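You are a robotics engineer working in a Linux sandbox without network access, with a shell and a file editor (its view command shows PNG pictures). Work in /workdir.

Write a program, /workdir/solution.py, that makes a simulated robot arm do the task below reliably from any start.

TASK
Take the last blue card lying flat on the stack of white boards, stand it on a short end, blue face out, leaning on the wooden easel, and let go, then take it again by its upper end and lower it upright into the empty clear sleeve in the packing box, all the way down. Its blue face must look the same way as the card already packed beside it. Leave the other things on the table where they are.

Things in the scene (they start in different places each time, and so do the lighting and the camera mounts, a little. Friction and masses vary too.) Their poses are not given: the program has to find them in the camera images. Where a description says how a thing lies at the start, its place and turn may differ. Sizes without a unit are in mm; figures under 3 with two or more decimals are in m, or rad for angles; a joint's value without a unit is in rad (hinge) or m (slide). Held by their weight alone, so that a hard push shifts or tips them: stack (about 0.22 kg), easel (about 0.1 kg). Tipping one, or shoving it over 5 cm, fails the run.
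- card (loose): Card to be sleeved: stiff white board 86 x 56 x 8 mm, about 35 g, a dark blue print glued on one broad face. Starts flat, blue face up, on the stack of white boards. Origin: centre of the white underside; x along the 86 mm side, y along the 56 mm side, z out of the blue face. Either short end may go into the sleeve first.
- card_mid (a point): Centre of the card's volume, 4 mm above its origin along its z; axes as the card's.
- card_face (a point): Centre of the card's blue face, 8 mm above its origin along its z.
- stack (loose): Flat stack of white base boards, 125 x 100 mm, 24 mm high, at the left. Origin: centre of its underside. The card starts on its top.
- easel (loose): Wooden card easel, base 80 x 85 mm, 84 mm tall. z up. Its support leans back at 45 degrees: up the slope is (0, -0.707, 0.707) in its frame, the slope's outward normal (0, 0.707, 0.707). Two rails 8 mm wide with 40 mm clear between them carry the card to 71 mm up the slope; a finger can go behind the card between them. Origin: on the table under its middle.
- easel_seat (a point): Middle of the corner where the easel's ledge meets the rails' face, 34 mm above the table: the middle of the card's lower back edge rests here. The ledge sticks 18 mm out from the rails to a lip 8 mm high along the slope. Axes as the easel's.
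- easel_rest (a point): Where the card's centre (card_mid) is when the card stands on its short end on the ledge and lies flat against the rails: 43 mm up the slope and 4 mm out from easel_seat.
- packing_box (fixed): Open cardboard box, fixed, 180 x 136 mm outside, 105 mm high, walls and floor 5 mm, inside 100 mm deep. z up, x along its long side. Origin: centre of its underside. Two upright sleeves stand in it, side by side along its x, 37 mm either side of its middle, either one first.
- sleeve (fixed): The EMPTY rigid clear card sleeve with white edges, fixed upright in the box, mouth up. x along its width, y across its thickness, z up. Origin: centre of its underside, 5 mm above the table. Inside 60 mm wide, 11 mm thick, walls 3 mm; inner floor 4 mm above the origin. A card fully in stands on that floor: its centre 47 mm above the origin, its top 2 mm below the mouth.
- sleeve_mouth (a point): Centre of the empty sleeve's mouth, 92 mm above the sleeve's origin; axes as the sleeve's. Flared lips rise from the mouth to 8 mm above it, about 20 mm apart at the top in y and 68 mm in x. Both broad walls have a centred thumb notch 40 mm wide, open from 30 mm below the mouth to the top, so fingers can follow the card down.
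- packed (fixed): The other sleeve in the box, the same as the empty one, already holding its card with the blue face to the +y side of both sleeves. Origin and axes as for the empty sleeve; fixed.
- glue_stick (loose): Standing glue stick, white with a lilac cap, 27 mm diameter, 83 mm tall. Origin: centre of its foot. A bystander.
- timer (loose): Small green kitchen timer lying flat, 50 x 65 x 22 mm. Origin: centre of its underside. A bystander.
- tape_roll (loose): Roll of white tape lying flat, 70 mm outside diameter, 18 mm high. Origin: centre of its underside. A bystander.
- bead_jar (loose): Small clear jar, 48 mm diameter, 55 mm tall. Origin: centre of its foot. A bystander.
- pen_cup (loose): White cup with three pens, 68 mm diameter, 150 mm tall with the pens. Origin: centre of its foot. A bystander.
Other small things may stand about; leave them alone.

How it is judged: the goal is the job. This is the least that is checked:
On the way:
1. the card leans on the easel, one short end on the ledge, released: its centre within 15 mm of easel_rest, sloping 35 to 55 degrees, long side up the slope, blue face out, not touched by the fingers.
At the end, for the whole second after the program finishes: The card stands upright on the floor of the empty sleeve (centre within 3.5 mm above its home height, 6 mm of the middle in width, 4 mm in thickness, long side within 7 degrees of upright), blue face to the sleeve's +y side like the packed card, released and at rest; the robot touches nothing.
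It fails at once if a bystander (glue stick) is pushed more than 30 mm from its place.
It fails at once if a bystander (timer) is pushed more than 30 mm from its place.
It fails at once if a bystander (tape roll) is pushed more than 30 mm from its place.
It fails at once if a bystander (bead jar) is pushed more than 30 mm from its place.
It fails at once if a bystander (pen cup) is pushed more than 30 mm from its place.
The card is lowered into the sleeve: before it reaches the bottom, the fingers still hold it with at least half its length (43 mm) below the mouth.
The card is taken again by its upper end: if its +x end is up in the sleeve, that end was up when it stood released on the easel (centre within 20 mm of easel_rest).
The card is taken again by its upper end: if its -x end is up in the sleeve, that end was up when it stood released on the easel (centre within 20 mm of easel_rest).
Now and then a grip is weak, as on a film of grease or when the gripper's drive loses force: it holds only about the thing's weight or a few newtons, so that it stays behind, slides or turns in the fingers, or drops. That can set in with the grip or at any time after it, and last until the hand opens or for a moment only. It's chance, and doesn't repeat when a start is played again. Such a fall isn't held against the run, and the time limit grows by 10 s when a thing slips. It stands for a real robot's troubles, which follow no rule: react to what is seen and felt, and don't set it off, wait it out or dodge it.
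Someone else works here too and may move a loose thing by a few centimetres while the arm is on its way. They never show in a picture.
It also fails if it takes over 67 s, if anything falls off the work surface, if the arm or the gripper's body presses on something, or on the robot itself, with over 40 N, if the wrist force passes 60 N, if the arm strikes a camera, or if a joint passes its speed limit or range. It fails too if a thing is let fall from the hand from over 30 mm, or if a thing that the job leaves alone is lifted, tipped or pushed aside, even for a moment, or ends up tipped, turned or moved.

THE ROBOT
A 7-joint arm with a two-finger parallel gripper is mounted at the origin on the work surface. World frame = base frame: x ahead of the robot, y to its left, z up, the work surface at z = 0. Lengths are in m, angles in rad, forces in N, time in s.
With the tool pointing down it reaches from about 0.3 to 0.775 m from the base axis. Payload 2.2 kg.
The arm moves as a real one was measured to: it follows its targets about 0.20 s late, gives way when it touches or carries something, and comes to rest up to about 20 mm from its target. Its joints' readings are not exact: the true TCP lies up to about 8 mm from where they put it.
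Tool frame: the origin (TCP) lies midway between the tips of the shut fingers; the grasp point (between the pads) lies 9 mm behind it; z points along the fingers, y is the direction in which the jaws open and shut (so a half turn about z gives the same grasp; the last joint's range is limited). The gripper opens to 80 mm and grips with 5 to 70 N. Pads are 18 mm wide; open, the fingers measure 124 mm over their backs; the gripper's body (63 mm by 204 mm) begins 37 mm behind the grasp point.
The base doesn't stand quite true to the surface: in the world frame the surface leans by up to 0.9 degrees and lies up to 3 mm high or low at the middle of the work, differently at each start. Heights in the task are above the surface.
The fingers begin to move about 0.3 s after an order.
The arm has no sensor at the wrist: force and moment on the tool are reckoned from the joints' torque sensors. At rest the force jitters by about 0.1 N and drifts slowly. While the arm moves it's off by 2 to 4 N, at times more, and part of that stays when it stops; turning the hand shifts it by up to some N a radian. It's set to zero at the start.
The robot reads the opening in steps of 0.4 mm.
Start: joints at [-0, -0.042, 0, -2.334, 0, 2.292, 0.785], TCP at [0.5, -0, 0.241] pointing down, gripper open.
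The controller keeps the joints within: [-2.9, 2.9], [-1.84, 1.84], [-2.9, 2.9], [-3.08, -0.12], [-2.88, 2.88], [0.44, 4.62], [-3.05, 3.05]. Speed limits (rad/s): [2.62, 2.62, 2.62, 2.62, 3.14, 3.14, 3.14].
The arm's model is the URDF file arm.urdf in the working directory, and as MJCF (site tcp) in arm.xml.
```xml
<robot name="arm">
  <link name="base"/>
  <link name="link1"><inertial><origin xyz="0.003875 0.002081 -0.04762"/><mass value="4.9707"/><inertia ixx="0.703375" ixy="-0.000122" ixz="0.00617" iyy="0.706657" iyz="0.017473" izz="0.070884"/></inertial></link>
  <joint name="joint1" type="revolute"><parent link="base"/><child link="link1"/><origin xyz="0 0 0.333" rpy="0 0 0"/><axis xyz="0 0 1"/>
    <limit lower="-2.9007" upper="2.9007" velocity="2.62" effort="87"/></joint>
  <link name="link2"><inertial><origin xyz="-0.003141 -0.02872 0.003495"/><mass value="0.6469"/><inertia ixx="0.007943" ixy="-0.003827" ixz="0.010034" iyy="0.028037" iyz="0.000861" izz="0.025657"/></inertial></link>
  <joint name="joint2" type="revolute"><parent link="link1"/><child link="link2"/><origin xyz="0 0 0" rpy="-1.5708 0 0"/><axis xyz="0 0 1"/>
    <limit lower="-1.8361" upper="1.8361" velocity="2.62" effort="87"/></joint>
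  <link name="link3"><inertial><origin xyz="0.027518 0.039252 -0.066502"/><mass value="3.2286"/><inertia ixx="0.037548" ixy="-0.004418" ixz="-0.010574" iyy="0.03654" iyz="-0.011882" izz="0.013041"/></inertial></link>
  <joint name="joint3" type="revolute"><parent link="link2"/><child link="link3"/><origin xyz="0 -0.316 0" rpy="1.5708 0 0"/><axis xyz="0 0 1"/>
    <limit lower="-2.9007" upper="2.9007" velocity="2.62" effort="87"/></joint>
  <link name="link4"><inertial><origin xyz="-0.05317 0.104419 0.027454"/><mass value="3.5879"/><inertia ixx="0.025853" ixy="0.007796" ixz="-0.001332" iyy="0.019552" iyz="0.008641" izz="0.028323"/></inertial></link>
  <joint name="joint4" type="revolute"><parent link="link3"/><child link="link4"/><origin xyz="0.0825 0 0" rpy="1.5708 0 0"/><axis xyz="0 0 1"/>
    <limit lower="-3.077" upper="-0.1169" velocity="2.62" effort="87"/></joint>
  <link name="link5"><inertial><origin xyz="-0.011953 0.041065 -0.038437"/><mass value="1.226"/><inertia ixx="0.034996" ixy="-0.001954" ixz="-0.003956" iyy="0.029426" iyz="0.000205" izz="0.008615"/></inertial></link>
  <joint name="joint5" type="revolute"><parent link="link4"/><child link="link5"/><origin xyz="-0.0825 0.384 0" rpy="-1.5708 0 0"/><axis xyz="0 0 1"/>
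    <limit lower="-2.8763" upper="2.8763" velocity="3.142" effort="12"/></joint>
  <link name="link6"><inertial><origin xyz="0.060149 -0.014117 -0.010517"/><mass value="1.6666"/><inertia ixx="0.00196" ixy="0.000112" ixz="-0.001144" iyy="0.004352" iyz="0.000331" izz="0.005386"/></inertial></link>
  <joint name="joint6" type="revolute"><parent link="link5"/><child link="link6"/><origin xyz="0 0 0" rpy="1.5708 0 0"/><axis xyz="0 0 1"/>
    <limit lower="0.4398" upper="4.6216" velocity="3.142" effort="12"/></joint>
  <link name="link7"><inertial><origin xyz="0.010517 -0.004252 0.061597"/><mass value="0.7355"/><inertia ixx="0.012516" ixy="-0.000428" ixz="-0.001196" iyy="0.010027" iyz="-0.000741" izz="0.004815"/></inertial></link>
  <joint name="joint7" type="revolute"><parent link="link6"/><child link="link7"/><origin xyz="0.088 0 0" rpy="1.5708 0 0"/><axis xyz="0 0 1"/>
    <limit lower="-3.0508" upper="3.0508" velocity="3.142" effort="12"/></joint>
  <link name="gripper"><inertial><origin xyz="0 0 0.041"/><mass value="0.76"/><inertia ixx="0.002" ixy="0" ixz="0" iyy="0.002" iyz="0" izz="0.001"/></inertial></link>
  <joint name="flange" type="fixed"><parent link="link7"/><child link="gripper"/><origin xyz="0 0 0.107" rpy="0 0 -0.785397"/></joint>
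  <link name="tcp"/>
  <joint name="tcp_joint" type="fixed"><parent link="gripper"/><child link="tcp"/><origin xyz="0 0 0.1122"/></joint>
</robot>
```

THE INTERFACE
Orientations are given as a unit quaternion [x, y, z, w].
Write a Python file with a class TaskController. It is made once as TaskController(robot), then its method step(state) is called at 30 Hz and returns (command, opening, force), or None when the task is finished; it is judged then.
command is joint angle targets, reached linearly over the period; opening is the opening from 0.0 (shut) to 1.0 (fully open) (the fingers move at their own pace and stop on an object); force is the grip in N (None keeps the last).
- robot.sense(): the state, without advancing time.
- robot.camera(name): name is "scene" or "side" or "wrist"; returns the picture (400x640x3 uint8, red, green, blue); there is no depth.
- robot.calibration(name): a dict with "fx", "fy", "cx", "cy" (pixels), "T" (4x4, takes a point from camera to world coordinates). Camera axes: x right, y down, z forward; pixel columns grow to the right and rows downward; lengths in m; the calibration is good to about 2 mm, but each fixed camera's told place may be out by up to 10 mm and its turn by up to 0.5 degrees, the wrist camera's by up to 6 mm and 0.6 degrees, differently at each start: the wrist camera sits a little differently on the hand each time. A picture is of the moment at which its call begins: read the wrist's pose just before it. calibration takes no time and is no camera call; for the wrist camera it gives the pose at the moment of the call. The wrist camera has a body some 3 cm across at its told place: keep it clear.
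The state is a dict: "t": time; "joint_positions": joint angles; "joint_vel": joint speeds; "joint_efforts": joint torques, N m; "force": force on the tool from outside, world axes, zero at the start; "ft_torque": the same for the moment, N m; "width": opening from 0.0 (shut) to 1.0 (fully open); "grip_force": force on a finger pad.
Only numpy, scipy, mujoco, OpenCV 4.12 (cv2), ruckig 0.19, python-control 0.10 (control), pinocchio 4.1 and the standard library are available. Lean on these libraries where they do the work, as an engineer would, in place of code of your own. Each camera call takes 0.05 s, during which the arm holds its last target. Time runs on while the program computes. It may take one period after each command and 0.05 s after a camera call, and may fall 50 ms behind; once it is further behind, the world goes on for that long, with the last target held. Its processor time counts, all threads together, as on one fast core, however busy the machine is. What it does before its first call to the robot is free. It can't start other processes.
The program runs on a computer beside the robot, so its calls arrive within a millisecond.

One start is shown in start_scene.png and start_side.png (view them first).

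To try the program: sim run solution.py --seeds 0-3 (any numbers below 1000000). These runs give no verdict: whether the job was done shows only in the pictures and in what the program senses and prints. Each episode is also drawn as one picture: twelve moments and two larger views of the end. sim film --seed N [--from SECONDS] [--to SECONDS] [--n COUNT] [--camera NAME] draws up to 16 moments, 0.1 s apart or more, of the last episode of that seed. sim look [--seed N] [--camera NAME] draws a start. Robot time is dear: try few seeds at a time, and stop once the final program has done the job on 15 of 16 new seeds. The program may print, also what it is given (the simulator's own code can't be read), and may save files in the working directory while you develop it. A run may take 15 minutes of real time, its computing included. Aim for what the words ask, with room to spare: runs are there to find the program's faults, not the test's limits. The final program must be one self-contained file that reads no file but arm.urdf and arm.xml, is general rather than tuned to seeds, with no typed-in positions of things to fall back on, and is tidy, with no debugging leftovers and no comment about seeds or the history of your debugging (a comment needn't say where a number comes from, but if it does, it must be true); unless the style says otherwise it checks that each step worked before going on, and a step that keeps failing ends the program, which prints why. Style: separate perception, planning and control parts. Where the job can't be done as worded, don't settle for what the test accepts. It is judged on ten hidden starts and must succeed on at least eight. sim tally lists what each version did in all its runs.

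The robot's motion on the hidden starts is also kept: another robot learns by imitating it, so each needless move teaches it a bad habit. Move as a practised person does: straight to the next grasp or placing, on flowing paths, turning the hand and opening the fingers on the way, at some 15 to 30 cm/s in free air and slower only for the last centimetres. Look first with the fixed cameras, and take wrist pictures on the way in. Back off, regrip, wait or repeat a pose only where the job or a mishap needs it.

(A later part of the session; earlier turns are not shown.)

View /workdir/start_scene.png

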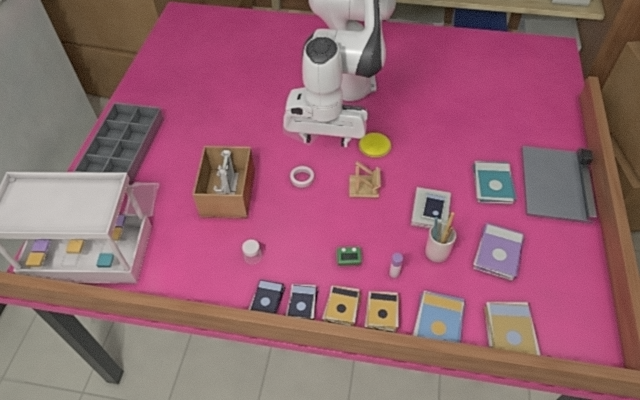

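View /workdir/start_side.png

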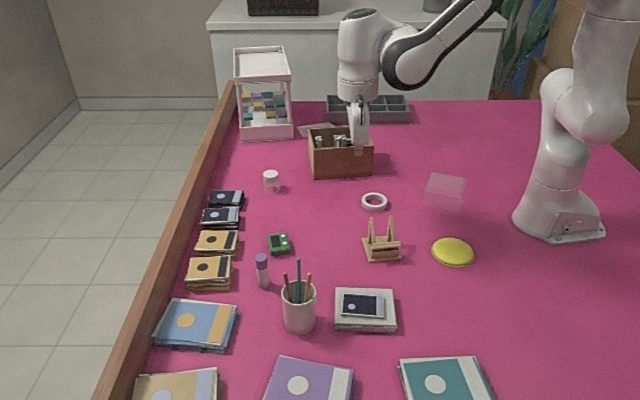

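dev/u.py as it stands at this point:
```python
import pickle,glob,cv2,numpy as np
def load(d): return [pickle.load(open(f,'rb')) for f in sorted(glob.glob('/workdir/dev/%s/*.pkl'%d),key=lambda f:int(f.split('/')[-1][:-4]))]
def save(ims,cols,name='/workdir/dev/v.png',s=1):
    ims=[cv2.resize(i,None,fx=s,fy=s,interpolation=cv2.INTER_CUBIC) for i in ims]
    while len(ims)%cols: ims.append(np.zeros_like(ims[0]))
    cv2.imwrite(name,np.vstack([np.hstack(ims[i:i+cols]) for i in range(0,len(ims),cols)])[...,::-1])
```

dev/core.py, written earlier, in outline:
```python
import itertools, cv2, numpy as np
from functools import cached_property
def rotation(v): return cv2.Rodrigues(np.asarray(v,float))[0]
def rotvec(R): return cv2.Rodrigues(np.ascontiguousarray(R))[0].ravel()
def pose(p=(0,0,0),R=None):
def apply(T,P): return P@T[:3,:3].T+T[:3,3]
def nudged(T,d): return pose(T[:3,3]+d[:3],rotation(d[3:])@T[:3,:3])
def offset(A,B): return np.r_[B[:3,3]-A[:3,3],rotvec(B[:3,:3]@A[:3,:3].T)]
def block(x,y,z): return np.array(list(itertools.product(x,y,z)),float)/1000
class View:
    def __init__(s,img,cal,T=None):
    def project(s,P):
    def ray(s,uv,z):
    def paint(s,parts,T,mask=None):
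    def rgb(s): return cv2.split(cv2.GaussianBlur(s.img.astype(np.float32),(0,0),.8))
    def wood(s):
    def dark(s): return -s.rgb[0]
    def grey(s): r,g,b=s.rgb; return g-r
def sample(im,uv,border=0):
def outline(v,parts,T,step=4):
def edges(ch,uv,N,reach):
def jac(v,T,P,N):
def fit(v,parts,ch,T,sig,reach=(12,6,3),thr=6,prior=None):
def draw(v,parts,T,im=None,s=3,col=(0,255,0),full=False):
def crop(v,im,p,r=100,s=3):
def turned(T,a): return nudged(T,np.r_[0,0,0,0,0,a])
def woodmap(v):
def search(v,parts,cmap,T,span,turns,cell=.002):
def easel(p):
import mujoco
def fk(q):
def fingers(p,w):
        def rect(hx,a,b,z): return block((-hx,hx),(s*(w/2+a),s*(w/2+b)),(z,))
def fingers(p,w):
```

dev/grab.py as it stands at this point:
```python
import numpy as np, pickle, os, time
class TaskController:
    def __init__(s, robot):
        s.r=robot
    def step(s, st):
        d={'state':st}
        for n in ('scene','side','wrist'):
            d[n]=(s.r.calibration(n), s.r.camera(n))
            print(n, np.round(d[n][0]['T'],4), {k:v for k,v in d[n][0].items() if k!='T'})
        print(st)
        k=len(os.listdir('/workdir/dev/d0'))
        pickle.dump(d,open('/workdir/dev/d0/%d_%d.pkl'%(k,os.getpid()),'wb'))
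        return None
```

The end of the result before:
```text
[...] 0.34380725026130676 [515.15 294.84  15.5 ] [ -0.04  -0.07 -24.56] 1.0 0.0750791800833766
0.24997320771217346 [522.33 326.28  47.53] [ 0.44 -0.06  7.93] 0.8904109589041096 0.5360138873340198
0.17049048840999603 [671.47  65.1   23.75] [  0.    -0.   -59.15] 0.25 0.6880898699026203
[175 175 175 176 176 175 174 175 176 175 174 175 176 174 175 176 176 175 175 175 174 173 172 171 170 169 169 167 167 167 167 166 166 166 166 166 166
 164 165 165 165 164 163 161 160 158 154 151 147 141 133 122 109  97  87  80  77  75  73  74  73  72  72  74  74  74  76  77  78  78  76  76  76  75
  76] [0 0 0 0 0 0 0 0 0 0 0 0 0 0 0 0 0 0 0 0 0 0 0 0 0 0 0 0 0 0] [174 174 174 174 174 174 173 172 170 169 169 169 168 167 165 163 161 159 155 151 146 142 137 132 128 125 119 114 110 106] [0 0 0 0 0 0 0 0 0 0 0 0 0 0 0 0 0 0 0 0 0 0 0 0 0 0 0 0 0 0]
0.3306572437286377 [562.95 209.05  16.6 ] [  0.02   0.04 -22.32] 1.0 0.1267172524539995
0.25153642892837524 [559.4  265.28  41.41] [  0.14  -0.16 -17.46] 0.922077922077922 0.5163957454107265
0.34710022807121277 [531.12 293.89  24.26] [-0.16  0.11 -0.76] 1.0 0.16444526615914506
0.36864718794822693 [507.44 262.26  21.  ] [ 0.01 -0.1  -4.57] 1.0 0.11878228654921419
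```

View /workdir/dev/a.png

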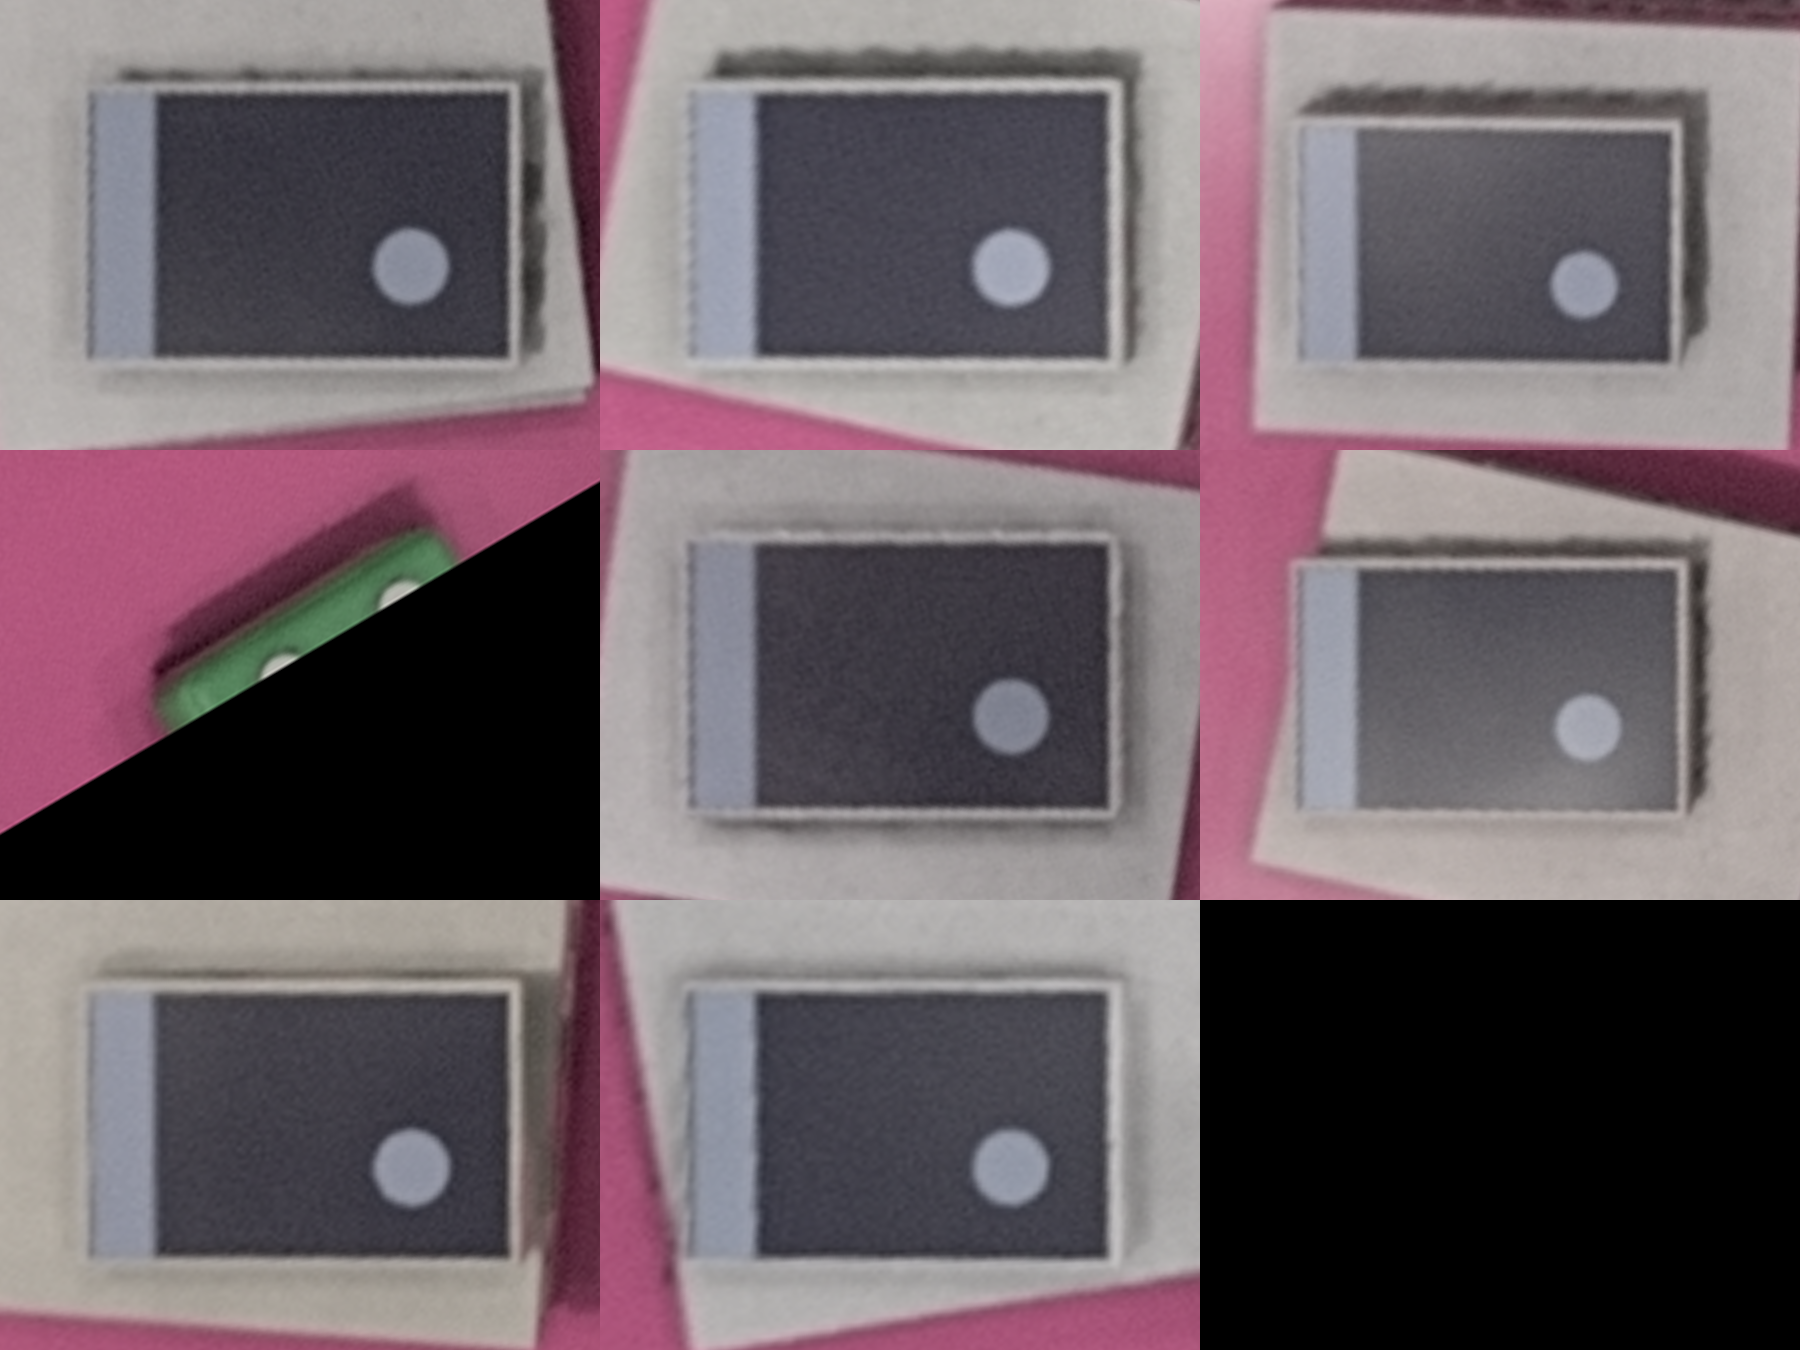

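```bash
cd /workdir; rm dev/d0/*; sed -i "/print/d; s#'/workdir/dev/d0/%d_%d.pkl'%(k,os.getpid())#'/workdir/dev/d0/%d.pkl'%os.getpid()#" dev/grab.py; sim run dev/grab.py --seeds 8-31 | tail -1; cd dev; cat > top.py <<'E'
from u import *; from core import *
D=load('d0'); ims=[]
for d in D:
    v=View(d['scene'][1],d['scene'][0])
    y,x=np.meshgrid(np.arange(.48,-.45,-.002),np.arange(.85,.25,-.002))
    ims.append(cv2.remap(v.img,np.float32(v.project(np.stack([x,y,0*x],-1))),None,cv2.INTER_CUBIC))
save(ims,4,'a.png')
E
python top.py
```

View /workdir/dev/a.png

```text
24 run
```

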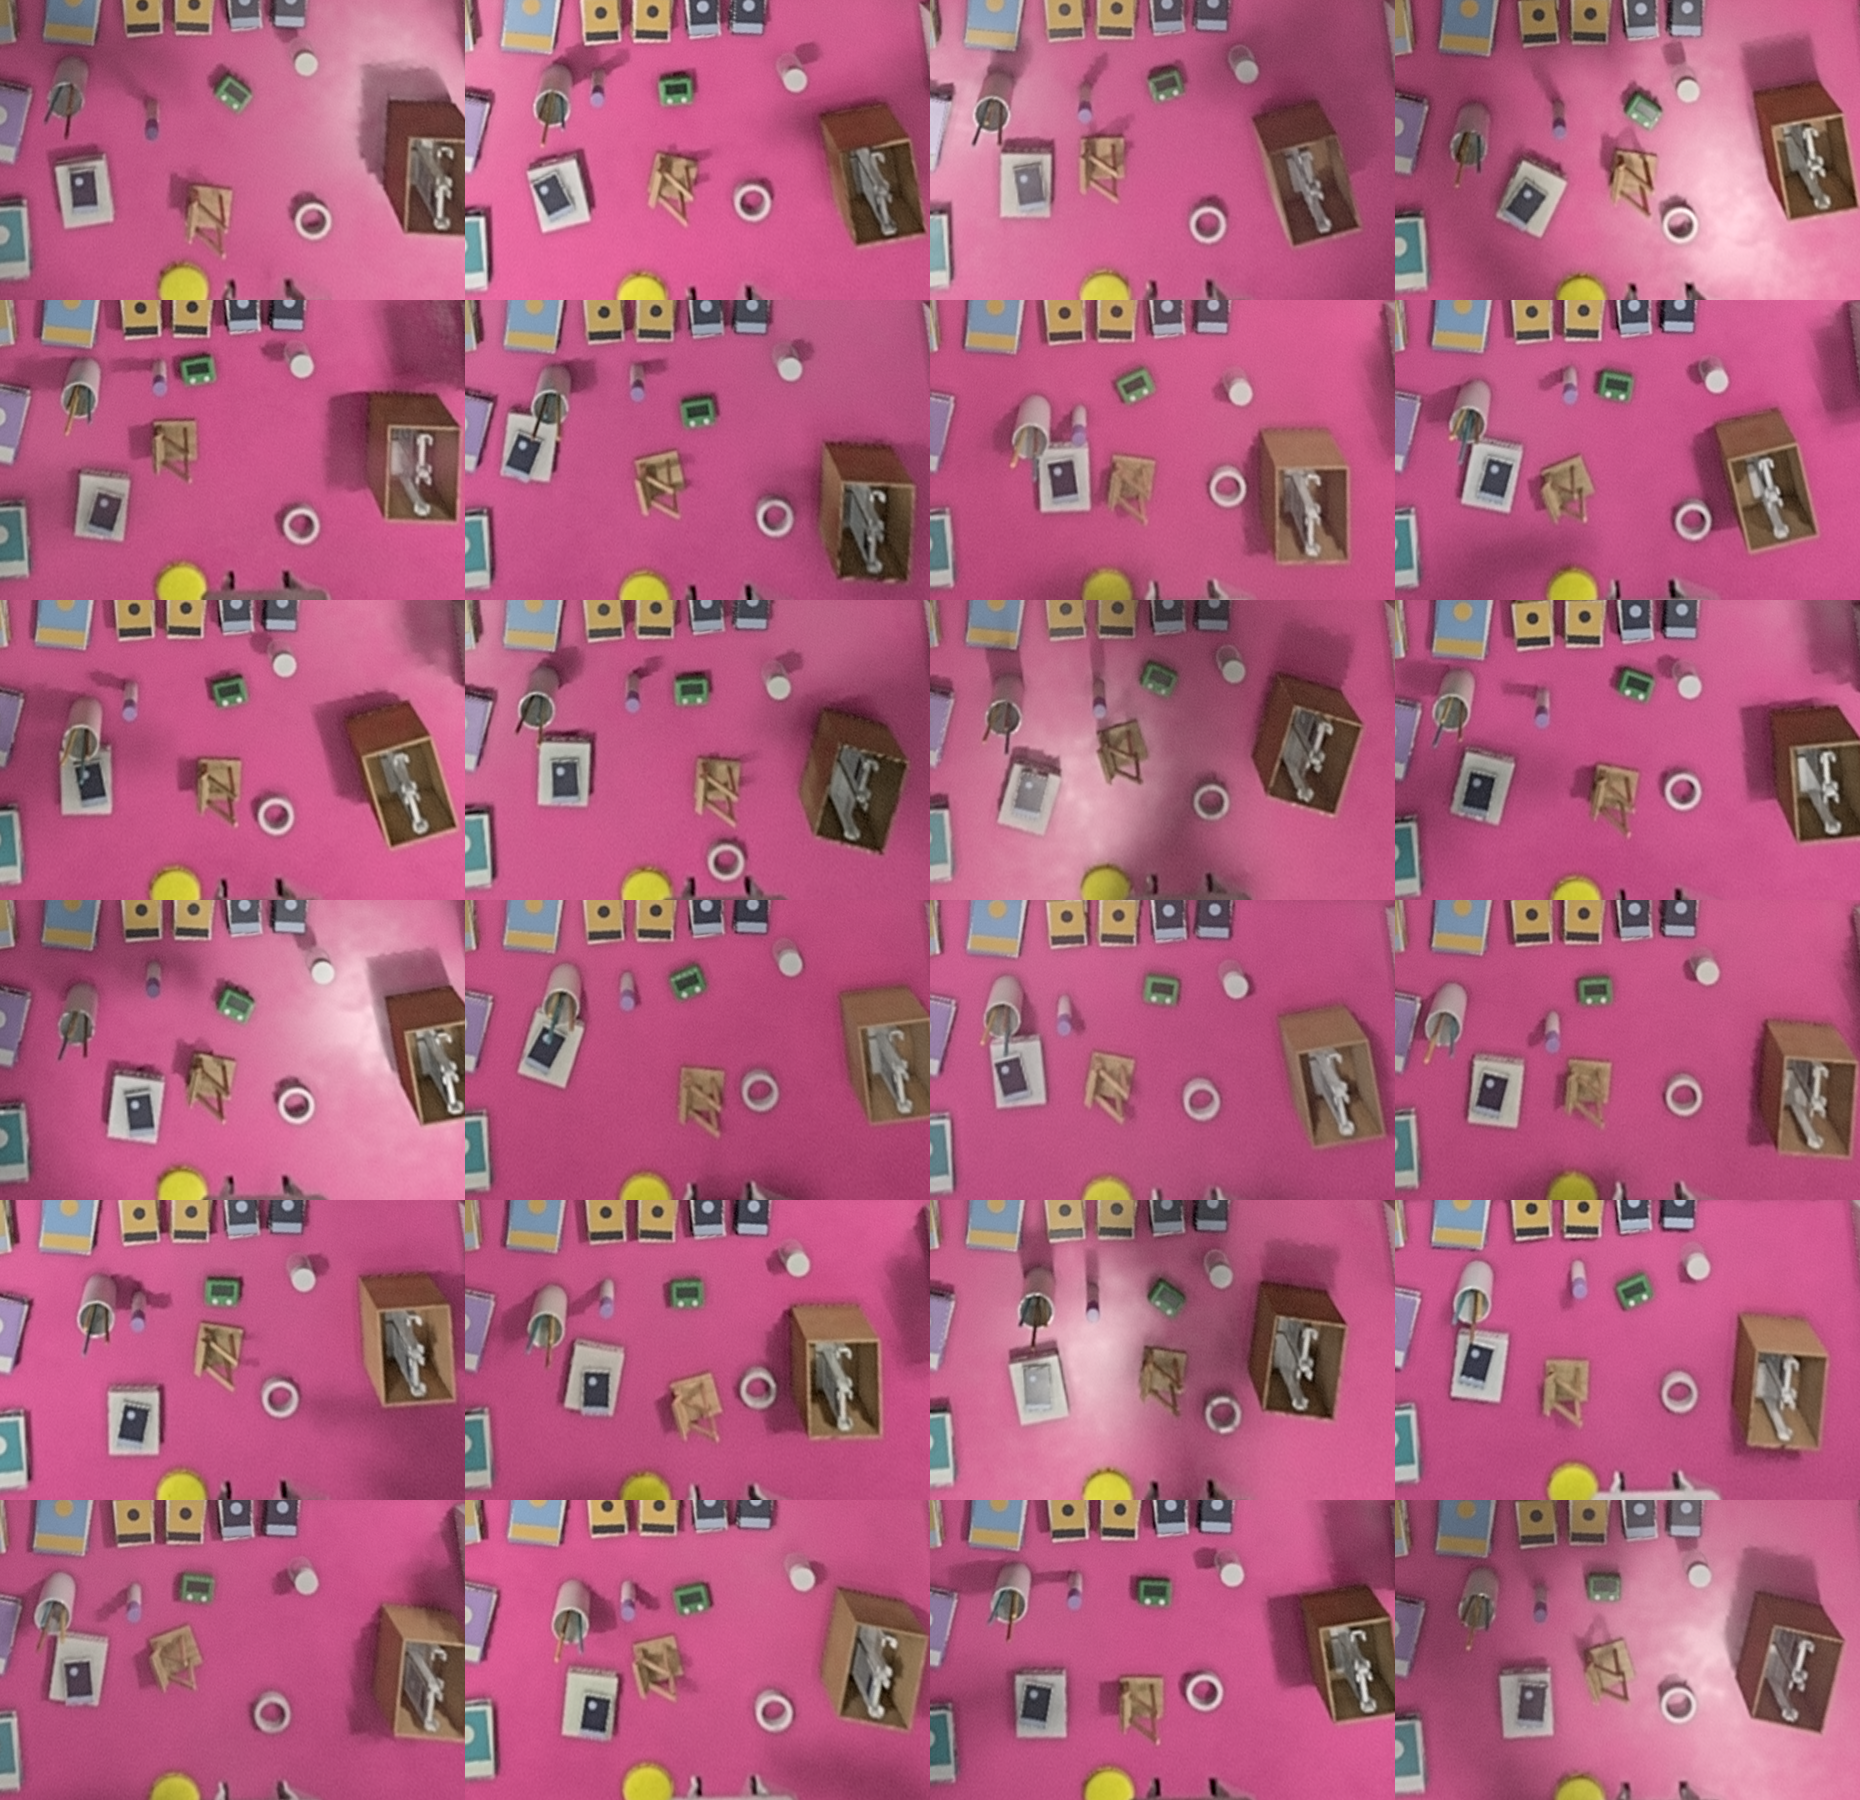

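```bash
cd /workdir; cat > solution.py <<'E'
"""Stand a card on an easel, take it again by its upper end and lower it into the empty sleeve.

Perception  fits models of the things to their outlines in the pictures.
Planning    turns the things' poses into poses and ways for the hand.
Control     leads the arm along those ways and makes up for its lag and friction.
Task        strings the steps together and checks each one.

Poses are 4x4 matrices. A twist is a shift followed by a rotation vector, both in world axes.
"""
import itertools
from collections import deque
from functools import cached_property

import cv2
import mujoco
import numpy as np
from numpy.linalg import inv, norm

cv2.setNumThreads(1)

MM = 1e-3
DEG = np.pi / 180
X, Y, Z = np.eye(3)


class Failure(Exception):
    """The job cannot be carried on."""


# ---------------------------------------------------------------------------- geometry

def rotation(vector):
    return cv2.Rodrigues(np.asarray(vector, float))[0]


def pose(position=(0, 0, 0), axes=np.eye(3)):
    T = np.eye(4)
    T[:3, :3], T[:3, 3] = axes, position
    return T


def apply(T, points):
    return points @ T[:3, :3].T + T[:3, 3]


def shifted(T, shift):
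    return pose(T[:3, 3] + shift, T[:3, :3])


def twisted(T, twist):
    return pose(T[:3, 3] + twist[:3], rotation(twist[3:]) @ T[:3, :3])


def twist_between(A, B):
    return np.r_[B[:3, 3] - A[:3, 3], cv2.Rodrigues(B[:3, :3] @ A[:3, :3].T)[0].ravel()]


def block(xs, ys, zs):
    """Corners of a block, given in mm."""
    return np.array(list(itertools.product(xs, ys, zs)), float) * MM


# ---------------------------------------------------------------------------- the things
# A shape is a list of convex parts, each given by its corners.

OPENING = 80 * MM
CARD_LENGTH, CARD_WIDTH, CARD_THICKNESS = 86 * MM, 56 * MM, 8 * MM
STACK_HEIGHT = 24 * MM
SLEEVE_X, SLEEVE_FLOOR, BOX_HEIGHT = 37 * MM, 9 * MM, 105 * MM

CARD = [block((-43, 43), (-28, 28), (0, 8))]
PRINT = [block((-29, 41.5), (-26.5, 26.5), (8,))]       # the dark field of the blue face
BOX = [block((-90, 90), (-68, 68), (0, 105))]

# The easel's seat in the easel's frame: y up the slope, z out of it.
SEAT = pose((0, 27 * MM, 34 * MM), np.c_[-X, (Z - Y) / 2 ** .5, (Z + Y) / 2 ** .5])
EASEL = [block((-40, 40), (-42.5, 42.5), (0, 5)),                       # base
         block((-34, 34), (22, 34.5), (5, 29)),                         # foot of the ledge
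         apply(SEAT, block((-33, 33), (-5, 0), (-6, 18))),              # ledge
         apply(SEAT, block((-33, 33), (-5, 8), (18, 21))),              # lip
         *(apply(SEAT, block((20 * s, 28 * s), (0, 71), (-6, 0))) for s in (-1, 1)),     # rails
         *(block((20 * s, 28 * s), (-24.5, -17), (5, 73)) for s in (-1, 1))]             # posts


def fingers(width, length=35):
    """The fingers' shape in the tool frame, up to `length` mm behind the tips."""
    def section(side, half, inner, outer, back):
        return block((-half, half), side * (width / MM / 2 + np.array([inner, outer])), (-back,))

    u = (length - 17.5) / 24.6
    parts = []
    for s in (-1, 1):
        parts.append(np.r_[section(s, 7.2, -.25, 14.5, 2.1), section(s, 9.4, .15, 13.6, 17.5)])
        parts.append(np.r_[section(s, 9.4, 7.45, 13.6, 17.5),
                           section(s, 9.4 + .85 * u, 7.45 + 13.5 * u, 13.6 + 16.1 * u, length)])
    return parts


def card_face(margin):
    """Brightness of the blue face at 1 pixel per mm, with `margin` mm of white round it."""
    x, y = np.meshgrid(np.arange(-43 - margin, 44 + margin), np.arange(-28 - margin, 29 + margin))
    face = np.ones(x.shape, np.float32)
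    face[(abs(x) <= 41) & (abs(y) <= 26)] = 0
    face[(x >= -41) & (x <= -29) & (abs(y) <= 26)] = .75
    face[np.hypot(x - 22.3, y - 8.3) <= 7.6] = .75
    return face


# ---------------------------------------------------------------------------- perception

class View:
    """One picture with its camera, and the colour channels that set the things off."""

    def __init__(self, image, calibration, camera):
        self.image, self.camera = image, camera
        self.focal = np.array([calibration["fx"], calibration["fy"]])
        self.centre = np.array([calibration["cx"], calibration["cy"]])
        self.hidden = np.zeros(image.shape[:2], np.uint8)

    def project(self, points):
        local = (points - self.camera[:3, 3]) @ self.camera[:3, :3]
        return local[..., :2] / np.maximum(local[..., 2:], .01) * self.focal + self.centre

    def on_level(self, pixel, height):
        ray = self.camera[:3, :3] @ np.r_[(pixel - self.centre) / self.focal, 1]
        return self.camera[:3, 3] + ray * (height - self.camera[2, 3]) / ray[2]

    def mask(self, shape, T):
        return fill(np.zeros_like(self.hidden), [self.project(apply(T, part)) for part in shape])

    def rectified(self, channel, T, half, cell):
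        """The channel resampled on the xy plane of T, `half` cells each way from its origin."""
        local = inv(self.camera) @ T
        K = np.array([[self.focal[0], 0, self.centre[0]], [0, self.focal[1], self.centre[1]], [0, 0, 1]])
        grid = np.array([[cell, 0, -half * cell], [0, cell, -half * cell], [0, 0, 1]])
        return cv2.warpPerspective(channel, K @ local[:3, [0, 1, 3]] @ grid, (2 * half + 1,) * 2,
                                   flags=cv2.INTER_LINEAR | cv2.WARP_INVERSE_MAP)

    @cached_property
    def rgb(self):
        return cv2.split(cv2.GaussianBlur(self.image.astype(np.float32), (0, 0), .8))

    @cached_property
    def wood(self):
        """High on wood and cardboard; zero on white and on the table, lit or shaded."""
        r, g, b = self.image[::8, ::8].reshape(-1, 3).T.astype(float)
        table = (r > g + 40) & (b > g + 10)
        share = float(np.median((b - g)[table] / (r - g)[table])) if table.any() else .45
        r, g, b = self.rgb
        return share * r + (1 - share) * g - b

    @cached_property
    def is_wood(self):
        """From 1 on wood and cardboard to -1 on all else; 0 where hidden."""
        r, g, b = self.rgb
        total = r + g + b + 30
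        return np.clip(np.minimum(self.wood / total - .035, (r - g) / total - .015) * 50, -1, 1) * (1 - self.hidden)

    @cached_property
    def dark(self):
        return -self.rgb[0]

    @cached_property
    def colourless(self):
        r, g, b = self.rgb
        return (g + b) / 2 - r


def fill(mask, outlines):
    for pixels in outlines:
        cv2.fillConvexPoly(mask, cv2.convexHull(np.int32(pixels * 8)), 1, shift=3)
    return mask


def sample(image, pixels, normals, offsets, **border):
    """The image at the given offsets along each pixel's normal."""
    at = pixels[:, None] + normals[:, None] * np.asarray(offsets, float)[:, None]
    return cv2.remap(image, np.float32(at), None, cv2.INTER_LINEAR, **border)


def outline(view, shape, T):
    """Visible points of the shape's outline: in the shape's frame, in pixels, and their outward normals."""
    points, normals = [np.zeros((0, 3))], [np.zeros((0, 2))]
    for part in shape:
        pixels = view.project(apply(T, part))
        hull = cv2.convexHull(np.float32(pixels), returnPoints=False).ravel()
        for a, b in zip(hull, np.roll(hull, -1)):
            edge = pixels[b] - pixels[a]
            length = np.hypot(*edge)
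            if length > 6:
                count = min(int(length / 4), 60)
                along = (2 + (np.arange(count) + .5) / count * (length - 4)) / length
                points.append(part[a] + along[:, None] * (part[b] - part[a]))
                normals.append(np.tile([edge[1] / length, -edge[0] / length], (count, 1)))
    points, normals = np.vstack(points), np.vstack(normals)
    pixels = view.project(apply(T, points))
    if len(points):
        seen = ~(sample(view.mask(shape, T), pixels, normals, (2.5, 4), borderValue=1).any(1)
                 | sample(view.hidden, pixels, normals, (-4, 0, 4), borderValue=1).any(1))
        points, pixels, normals = points[seen], pixels[seen], normals[seen]
    return points, pixels, normals


def find_edges(channel, pixels, normals, reach):
    """Where along each normal the channel falls most steeply, and by how much."""
    offsets = np.arange(-reach - 2, reach + 3.)
    profile = sample(channel, pixels, normals, offsets, borderMode=cv2.BORDER_REPLICATE)
    fall = profile[:, :-2] - profile[:, 2:]
    k = np.argmax(fall[:, 1:-1] * (1 - .4 * (offsets[2:-2] / reach) ** 2), axis=1) + 1
    before, peak, after = (fall[np.arange(len(k)), k + i] for i in (-1, 0, 1))
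    between = .5 * (before - after) / np.minimum(before - 2 * peak + after, -1e-6)
    return offsets[k + 1] + np.clip(between, -1, 1), peak


def fit_outline(view, shape, channel, T, prior, spread, reaches, axes=np.eye(3)):
    """Pose at which the shape's outline lies on the channel's edges, and the share that does.

    `spread` says how far the pose is expected from `prior`, along and about `axes`.
    """
    basis = np.kron(np.eye(2), axes)
    stiffness = basis @ np.diag(np.asarray(spread) ** -2.) @ basis.T
    for reach in reaches:
        points, pixels, normals = outline(view, shape, T)
        if len(points) < 20:
            return T, 0.
        misses, contrast = find_edges(channel, pixels, normals, reach)
        world = apply(T, points)
        local = apply(inv(view.camera), world)
        slope = normals * view.focal / local[:, 2:]
        push = np.c_[slope, -(slope * local[:, :2]).sum(1) / local[:, 2]] @ view.camera[:3, :3].T
        J = np.c_[push, np.cross(world - T[:3, 3], push)]
        pull, step = stiffness @ twist_between(T, prior), np.zeros(6)
        for scale in np.array([1, .5, .25, .25]) * reach:
            weight = .3 * (contrast > 4) / (1 + ((misses - J @ step) / scale) ** 2) ** 2
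            step = np.linalg.solve(J.T @ (weight[:, None] * J) + stiffness, J.T @ (weight * misses) + pull)
        T = twisted(T, step)
    return T, np.mean((abs(misses - J @ step) < 1.3) & (contrast > 4))


def match_wood(view, shape, T, span, turns, cell):
    """Score and pose of the best match of a wooden shape, slid and turned on the table near T."""
    corners = np.vstack(shape)
    middle = corners.mean(0)
    centre = apply(T, middle)
    scale = view.focal[0] / max(apply(inv(view.camera), centre)[2], .05)
    step, origin = max(cell * scale, 1), view.project(centre)
    size = int(1.3 * norm(corners - middle, axis=1).max() * scale / step) + 4
    slide = int(span * scale / step) + 1
    patch = cv2.warpAffine(view.is_wood, np.c_[step * np.eye(2), origin - step * (size + slide)],
                           (2 * (size + slide) + 1,) * 2, flags=cv2.INTER_LINEAR | cv2.WARP_INVERSE_MAP)
    best = -1., T
    for turn in turns:
        trial = pose(centre, rotation(turn * Z) @ T[:3, :3]) @ pose(-middle)
        inside = fill(np.zeros((2 * size + 1,) * 2, np.uint8),
                      [(view.project(apply(trial, part)) - origin) / step + size for part in shape])
        rim = cv2.dilate(inside, np.ones((7, 7), np.uint8)) - inside
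        template = np.float32(inside / max(inside.sum(), 1) - rim / max(rim.sum(), 1)) / 2
        _, score, _, at = cv2.minMaxLoc(cv2.matchTemplate(patch, template, cv2.TM_CCORR))
        if score > best[0]:
            best = score, shifted(trial, view.on_level(origin + (np.array(at) - slide) * step, centre[2]) - centre)
    return best


def match_face(view, T, span, turns):
    """Score and pose of the best match of the blue face, slid and turned in its plane near T."""
    def detail(image, seen):
        return (image - cv2.blur(image * seen, (11, 11)) / np.maximum(cv2.blur(seen, (11, 11)), .01)) * seen

    face = card_face(0)
    template = detail(cv2.GaussianBlur(face, (0, 0), .8), np.ones_like(face))
    slide = int(span / MM)
    half = 52 + int(1.42 * slide)
    plane = T @ pose(CARD_THICKNESS * Z)
    seen = np.float32(view.rectified(1 - view.hidden, plane, half, MM))
    image = detail(view.rectified(view.rgb[0], plane, half, MM), seen)
    image /= np.sqrt(cv2.blur(image * image, (21, 21)) + 25)
    best = -1., T
    for turn in turns:
        R = rotation(turn * Z)
        corner = np.array([43 + slide, 28 + slide])
        patch = cv2.warpAffine(image, np.c_[R[:2, :2], half - R[:2, :2] @ corner], tuple(2 * corner + 1),
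                               flags=cv2.INTER_LINEAR | cv2.WARP_INVERSE_MAP)
        scores = cv2.matchTemplate(patch, template, cv2.TM_CCORR) / (norm(template) * template.size ** .5)
        _, score, _, at = cv2.minMaxLoc(scores)
        if score > best[0]:
            best = score, T @ pose(axes=R) @ pose(np.r_[np.array(at) - slide, 0] * MM)
    return best


def within_reach(point):
    return (point[..., 0] > 0) & (abs(norm(point[..., :2], axis=-1) - .54) < .25)


def find_wooden(views, shape, turns, name):
    """Search the fixed cameras' pictures for a wooden or cardboard shape standing on the table."""
    corners = np.vstack(shape)
    size = norm(np.ptp(corners, axis=0))
    found = []
    for view in views:
        _, _, stats, centres = cv2.connectedComponentsWithStats(np.uint8(view.is_wood > 0))
        for area, pixel in zip(stats[1:, cv2.CC_STAT_AREA], centres[1:]):
            if area < 150:
                continue
            T = pose(view.on_level(pixel, corners[:, 2].mean()) * (1, 1, 0))
            if within_reach(T[:3, 3]) and .35 < area / view.mask(shape, T).sum() < 1.8:
                found.append(match_wood(view, shape, T, size / 6, turns, size / 60))
        if found and max(score for score, _ in found) > .55:
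            return max(found, key=lambda match: match[0])[1]
    raise Failure(f"the {name} is not to be seen")


def find_card_on_stack(views):
    """Search the fixed cameras' pictures for the blue face with white all round it."""
    cell, half = 3 * MM, 170
    plane = pose((.5, 0, STACK_HEIGHT + CARD_THICKNESS))
    grid = np.stack(np.meshgrid(*[np.arange(-half, half + 1) * cell] * 2), -1) + plane[:2, 3]
    images = [view.rectified(np.minimum(view.rgb[1], view.rgb[2]), plane, half, cell) for view in views]
    face = cv2.GaussianBlur(card_face(9), (0, 0), 1.5)
    middle = (np.array(face.shape[::-1]) - 1) / 2
    turns = np.arange(0, 360, 15) * DEG
    scores = np.zeros((len(views), len(turns)) + grid.shape[:2], np.float32)
    for j, turn in enumerate(turns):
        R = rotation(-turn * Z)[:2, :2] * cell / MM
        template, used = (cv2.warpAffine(a, np.c_[R, middle - R @ (21, 21)], (43, 43),
                                         flags=cv2.INTER_NEAREST | cv2.WARP_INVERSE_MAP)
                          for a in (face, np.ones_like(face)))
        template = (template - template.sum() / used.sum()) * used
        for i, image in enumerate(images):
            variance = cv2.filter2D(image ** 2, -1, used) - cv2.filter2D(image, -1, used) ** 2 / used.sum()
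            scores[i, j] = cv2.filter2D(image, -1, template / norm(template)) / np.sqrt(variance + 100 * used.sum())
    # The cameras may disagree about the place by a few centimetres.
    support = np.array([cv2.dilate(s.max(0), np.ones((23, 23))) for s in scores])
    total = (scores + .5 * support[::-1, None]) * within_reach(grid)
    i, j, row, column = np.unravel_index(total.argmax(), total.shape)
    if scores[i, j, row, column] < .55:
        raise Failure("the card is not to be seen on the stack")
    return pose(np.r_[grid[row, column], STACK_HEIGHT], rotation(turns[j] * Z))
E
cd dev; cat > t1.py <<'E'
import sys,time; sys.path.insert(0,'..')
from u import *; from solution import *; import core
np.set_printoptions(precision=1,suppress=True,linewidth=170)
S=[[(p[2],p[3],p[1]) for p in d[0][:3]] for d in load('d1')]+[[(*d[n],d['state']) for n in('scene','side','wrist')] for d in load('d0')]
out=[];ims=[]
f=lambda T: np.r_[T[:3,3]*1000,np.degrees(np.arctan2(T[1,0],T[0,0]))]
for i,s in enumerate(S):
    V=[View(im,c,c['T']) for c,im,_ in s]; t0=time.time()
    c=find_card_on_stack(V[:2]); t1=time.time()
    e=find_wooden(V[:2],EASEL,np.arange(0,360,15)*DEG,'easel'); b=find_wooden(V[:2],BOX,np.arange(-90,90,10)*DEG,'box'); t2=time.time()
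    w=V[2]; tool=core.fk(s[2][2]['joint_positions']); w.hidden[385:]=1
    T,q=fit_outline(w,fingers(.08),w.rgb[1]-1.3*w.rgb[0],tool,tool,[.004]*3+[.005]*3,(24,12,6,3))
    M=inv(tool)@w.camera; mo=twist_between(M,inv(T)@w.camera)*[1000,1000,1000,57,57,57]
    sc,c2=match_face(w,c,.035,np.arange(-12,13,4)*DEG); t3=time.time()
    print(i,f(c),f(e),f(b),mo,round(q,2),round(sc,2),f(c2)-f(c),round(t1-t0,2),round(t2-t1,2),round(t3-t2,3))
    out.append((c,e,b))
pickle.dump(out,open('starts.pkl','wb'))
E
OMP_NUM_THREADS=1 python t1.py
```

```text
0 [536. 207.  24. -15.] [456.3  31.7  -0.  -30. ] [ 508.2 -337.3   -0.   -10. ] [ 2.5 -1.9  1.4 -0.3 -0.   0.2] 0.94 0.61 [21.7 -7.9  0.   0. ] 0.89 0.08 0.018
1 [515. 306.  24. -15.] [478.4  41.3  -0.  -15. ] [ 599.8 -268.1   -0.     0. ] [ 4.  -0.1 -0.8  0.2 -0.  -0.2] 0.96 0.4 [  3.5 -19.9   0.   -8. ] 0.99 0.07 0.01
2 [503. 342.  24.  15.] [553.5  -5.8  -0.  -15. ] [ 586.5 -239.9   -0.     0. ] [ 1.7  4.3  0.3 -0.2 -0.   0.1] 0.92 0.16 [-19.  -33.2   0.   -4. ] 0.76 0.05 0.011
3 [407. 270.  24. 180.] [572.6   6.9  -0.    0. ] [ 534.6 -285.7   -0.    10. ] [-1.6 -0.1  2.  -0.1  0.   0.1] 0.91 0.41 [  8.  -14.6   0.   -4. ] 0.84 0.07 0.015
4 [557. 216.  24. -15.] [500.5  38.6  -0.    0. ] [ 531.7 -253.7   -0.     0. ] [-1.2  0.2 -5.2 -0.2 -0.   0.2] 0.87 0.68 [  4.8 -11.8   0.   -8. ] 0.92 0.07 0.015
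5 [542. 279.  24. -15.] [433.7 106.9  -0.    0. ] [ 529.4 -230.5   -0.    10. ] [-4.2 -0.9 -3.6  0.1 -0.  -0.1] 0.89 0.39 [  9.5 -10.8   0.    0. ] 0.97 0.07 0.014
6 [524. 297.  24.   0.] [478.1   2.9  -0.   15. ] [ 472.3 -305.2   -0.    10. ] [-1.  -1.5  3.7 -0.2  0.   0.1] 0.93 0.41 [ 7. -4.  0.  0.] 0.93 0.07 0.015
7 [506. 261.  24.   0.] [493.2  18.5  -0.  -15. ] [ 501.3 -244.4   -0.     0. ] [-1.3  1.8  1.2 -0.1  0.1  0.1] 0.9 0.76 [ 1.9 -2.1  0.  -4. ] 0.78 0.05 0.012
8 [494. 309.  24.   0.] [439.7  63.   -0.  -15. ] [ 561.  -356.4   -0.     0. ] [ 0.8  2.9  0.7  0.3 -0.  -0.2] 0.92 0.36 [-11.7  -4.8   0.    4. ] 0.82 0.05 0.012
9 [488. 312.  24.  30.] [502.8  64.8  -0.  -15. ] [ 548.6 -308.2   -0.    10. ] [-0.2 -1.9  0.9  0.1 -0.1 -0. ] 0.93 0.38 [  2.8 -30.9   0.   -4. ] 0.77 0.05 0.011
10 [494. 279.  24.   0.] [538.2 135.8  -0.    0. ] [ 551.5 -249.    -0.    10. ] [ 3.4  3.9 -3.2 -0.2 -0.   0.2] 0.92 0.6 [  2.1 -14.9   0.    8. ] 0.75 0.05 0.011
11 [476. 216.  24. 150.] [511.5   6.2  -0.  -15. ] [ 589.4 -315.2   -0.    10. ] [ 4.4 -0.8 -2.1  0.2 -0.  -0.2] 0.93 0.28 [ 6.1 -8.9  0.  -4. ] 0.81 0.05 0.012
12 [449. 270.  24. -15.] [573.5 131.6  -0.    0. ] [ 577.1 -319.7   -0.     0. ] [-2.9  0.8  2.9 -0.   0.   0. ] 0.96 0.63 [-7.9 -6.2  0.   0. ] 0.77 0.05 0.011
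13 [557. 354.  24. -15.] [505.2  92.3  -0.   15. ] [ 476.2 -298.1   -0.     0. ] [-0.2 -2.3  2.   0.2 -0.  -0.1] 0.96 0.08 [  4.7 -38.6   0.   -4. ] 0.78 0.05 0.011
14 [512. 213.  24.  15.] [500.6  77.7  -0.  -15. ] [ 503.5 -245.3   -0.     0. ] [ 1.6 -1.   1.  -0.1  0.   0.1] 0.86 0.59 [  3.4 -17.7   0.   -4. ] 0.82 0.06 0.014
15 [512. 276.  24. -15.] [490.5 137.6  -0.   30. ] [ 535.  -238.9   -0.    10. ] [-2.7  5.7  3.  -0.   0.1  0. ] 0.96 0.81 [ 4.8 -5.4  0.   0. ] 0.78 0.05 0.011
16 [494.  72.  24.   0.] [496.1  45.9  -0.    0. ] [ 548.6 -293.2   -0.    20. ] [ 2.1  1.7  2.9  0.1  0.  -0.1] 0.95 0.21 [  5. -33.   0.   0.] 0.82 0.05 0.014
17 [503. 267.  24.   0.] [494.1 -21.4  -0.    0. ] [ 534.4 -273.8   -0.   -20. ] [-4.3  1.8  2.7  0.3  0.  -0.2] 0.93 0.58 [14.  6.  0.  0.] 0.86 0.05 0.011
18 [470. 282.  24. -15.] [562.7  94.3  -0.   15. ] [ 602.6 -250.2   -0.   -20. ] [ 2.4 -0.3  3.9  0.1 -0.  -0.1] 0.94 0.66 [  5.3 -19.    0.    0. ] 0.82 0.07 0.013
19 [488. 312.  24. -15.] [481.   42.6  -0.  -15. ] [ 548.5 -341.6   -0.     0. ] [ 1.4  3.7 -0.3  0.2 -0.1 -0.2] 0.92 0.36 [ 20.3 -11.1   0.    4. ] 0.82 0.06 0.011
20 [446. 201.  24.   0.] [504.9  59.8  -0.  -15. ] [ 582.9 -369.1   -0.    10. ] [-1.2  0.1  1.4 -0.1  0.   0.1] 0.94 0.59 [-3.  -7.5  0.   8. ] 0.88 0.06 0.015
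21 [566. 321.  24. -30.] [477.3  10.   -0.   75. ] [ 584.6 -346.    -0.    10. ] [-2.7  0.5  0.7  0.1  0.  -0.1] 0.9 0.24 [ 15.4 -16.4   0.    4. ] 0.84 0.05 0.011
22 [521. 306.  24.  15.] [502.5 120.9  -0.   75. ] [ 544.3 -297.3   -0.    10. ] [ 1.3 -0.7 -1.6 -0.1 -0.   0.1] 0.87 0.31 [  9.7 -12.9   0.    0. ] 0.8 0.05 0.011
23 [485. 285.  24. -15.] [491.3  96.1  -0.    0. ] [ 521.  -317.4   -0.   -10. ] [-0.4  0.3  4.7  0.1  0.1 -0.1] 0.87 0.63 [  7.8 -13.5   0.    0. ] 0.87 0.08 0.016
24 [425. 213.  24. -15.] [564.1  43.6  -0.  -15. ] [ 612.8 -310.    -0.     0. ] [-4.4  4.7 -3.3 -0.2 -0.1  0.1] 0.87 0.55 [ 9.6 -2.9  0.   4. ] 0.84 0.05 0.011
25 [503. 219.  24. 180.] [459.8  22.2  -0.   15. ] [ 551.2 -237.7   -0.     0. ] [ 1.7  4.   0.5 -0.2  0.   0.1] 0.86 0.63 [ 5. -4.  0.  0.] 0.75 0.05 0.011
26 [494. 264.  24.   0.] [515.9  15.   -0.  -15. ] [ 591.5 -232.4   -0.   -10. ] [ 3.6  1.6  1.6  0.   0.  -0.1] 0.95 0.54 [  1. -15.   0.   0.] 0.8 0.07 0.011
27 [542. 315.  24. -15.] [494.3 138.2  -0.    0. ] [ 528.4 -265.9   -0.   -10. ] [-1.2 -2.8 -2.   0.1  0.  -0.1] 0.88 0.32 [ -1.3 -20.4   0.    0. ] 0.89 0.06 0.011
28 [524. 321.  24. 180.] [550.9 132.3  -0.   30. ] [ 549.5 -339.5   -0.   -10. ] [-2.9  3.4 -2.9  0.1  0.1 -0.1] 0.76 0.32 [  15.6  -22.     0.  -356. ] 0.84 0.05 0.012
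29 [455. 219.  24. 180.] [535.5  96.6  -0.   15. ] [ 575.3 -312.2   -0.   -10. ] [ 2.3 -0.4  2.7 -0.3  0.   0.2] 0.92 0.4 [-11.7  -4.4   0.   -8. ] 0.82 0.05 0.011
30 [464. 264.  24.   0.] [460.5  60.1  -0.    0. ] [ 586.7 -337.    -0.    10. ] [ 3.7  0.  -2.5 -0.2 -0.1  0.1] 0.94 0.42 [ -1.9 -13.9   0.   -8. ] 0.76 0.05 0.014
31 [464. 207.  24.   0.] [526.4  53.   -0.   15. ] [ 568.8 -285.6   -0.   -10. ] [-3.6 -3.2 -0.4  0.3  0.  -0.3] 0.85 0.53 [ 17.3 -11.2   0.   -4. ] 0.84 0.05 0.011
```

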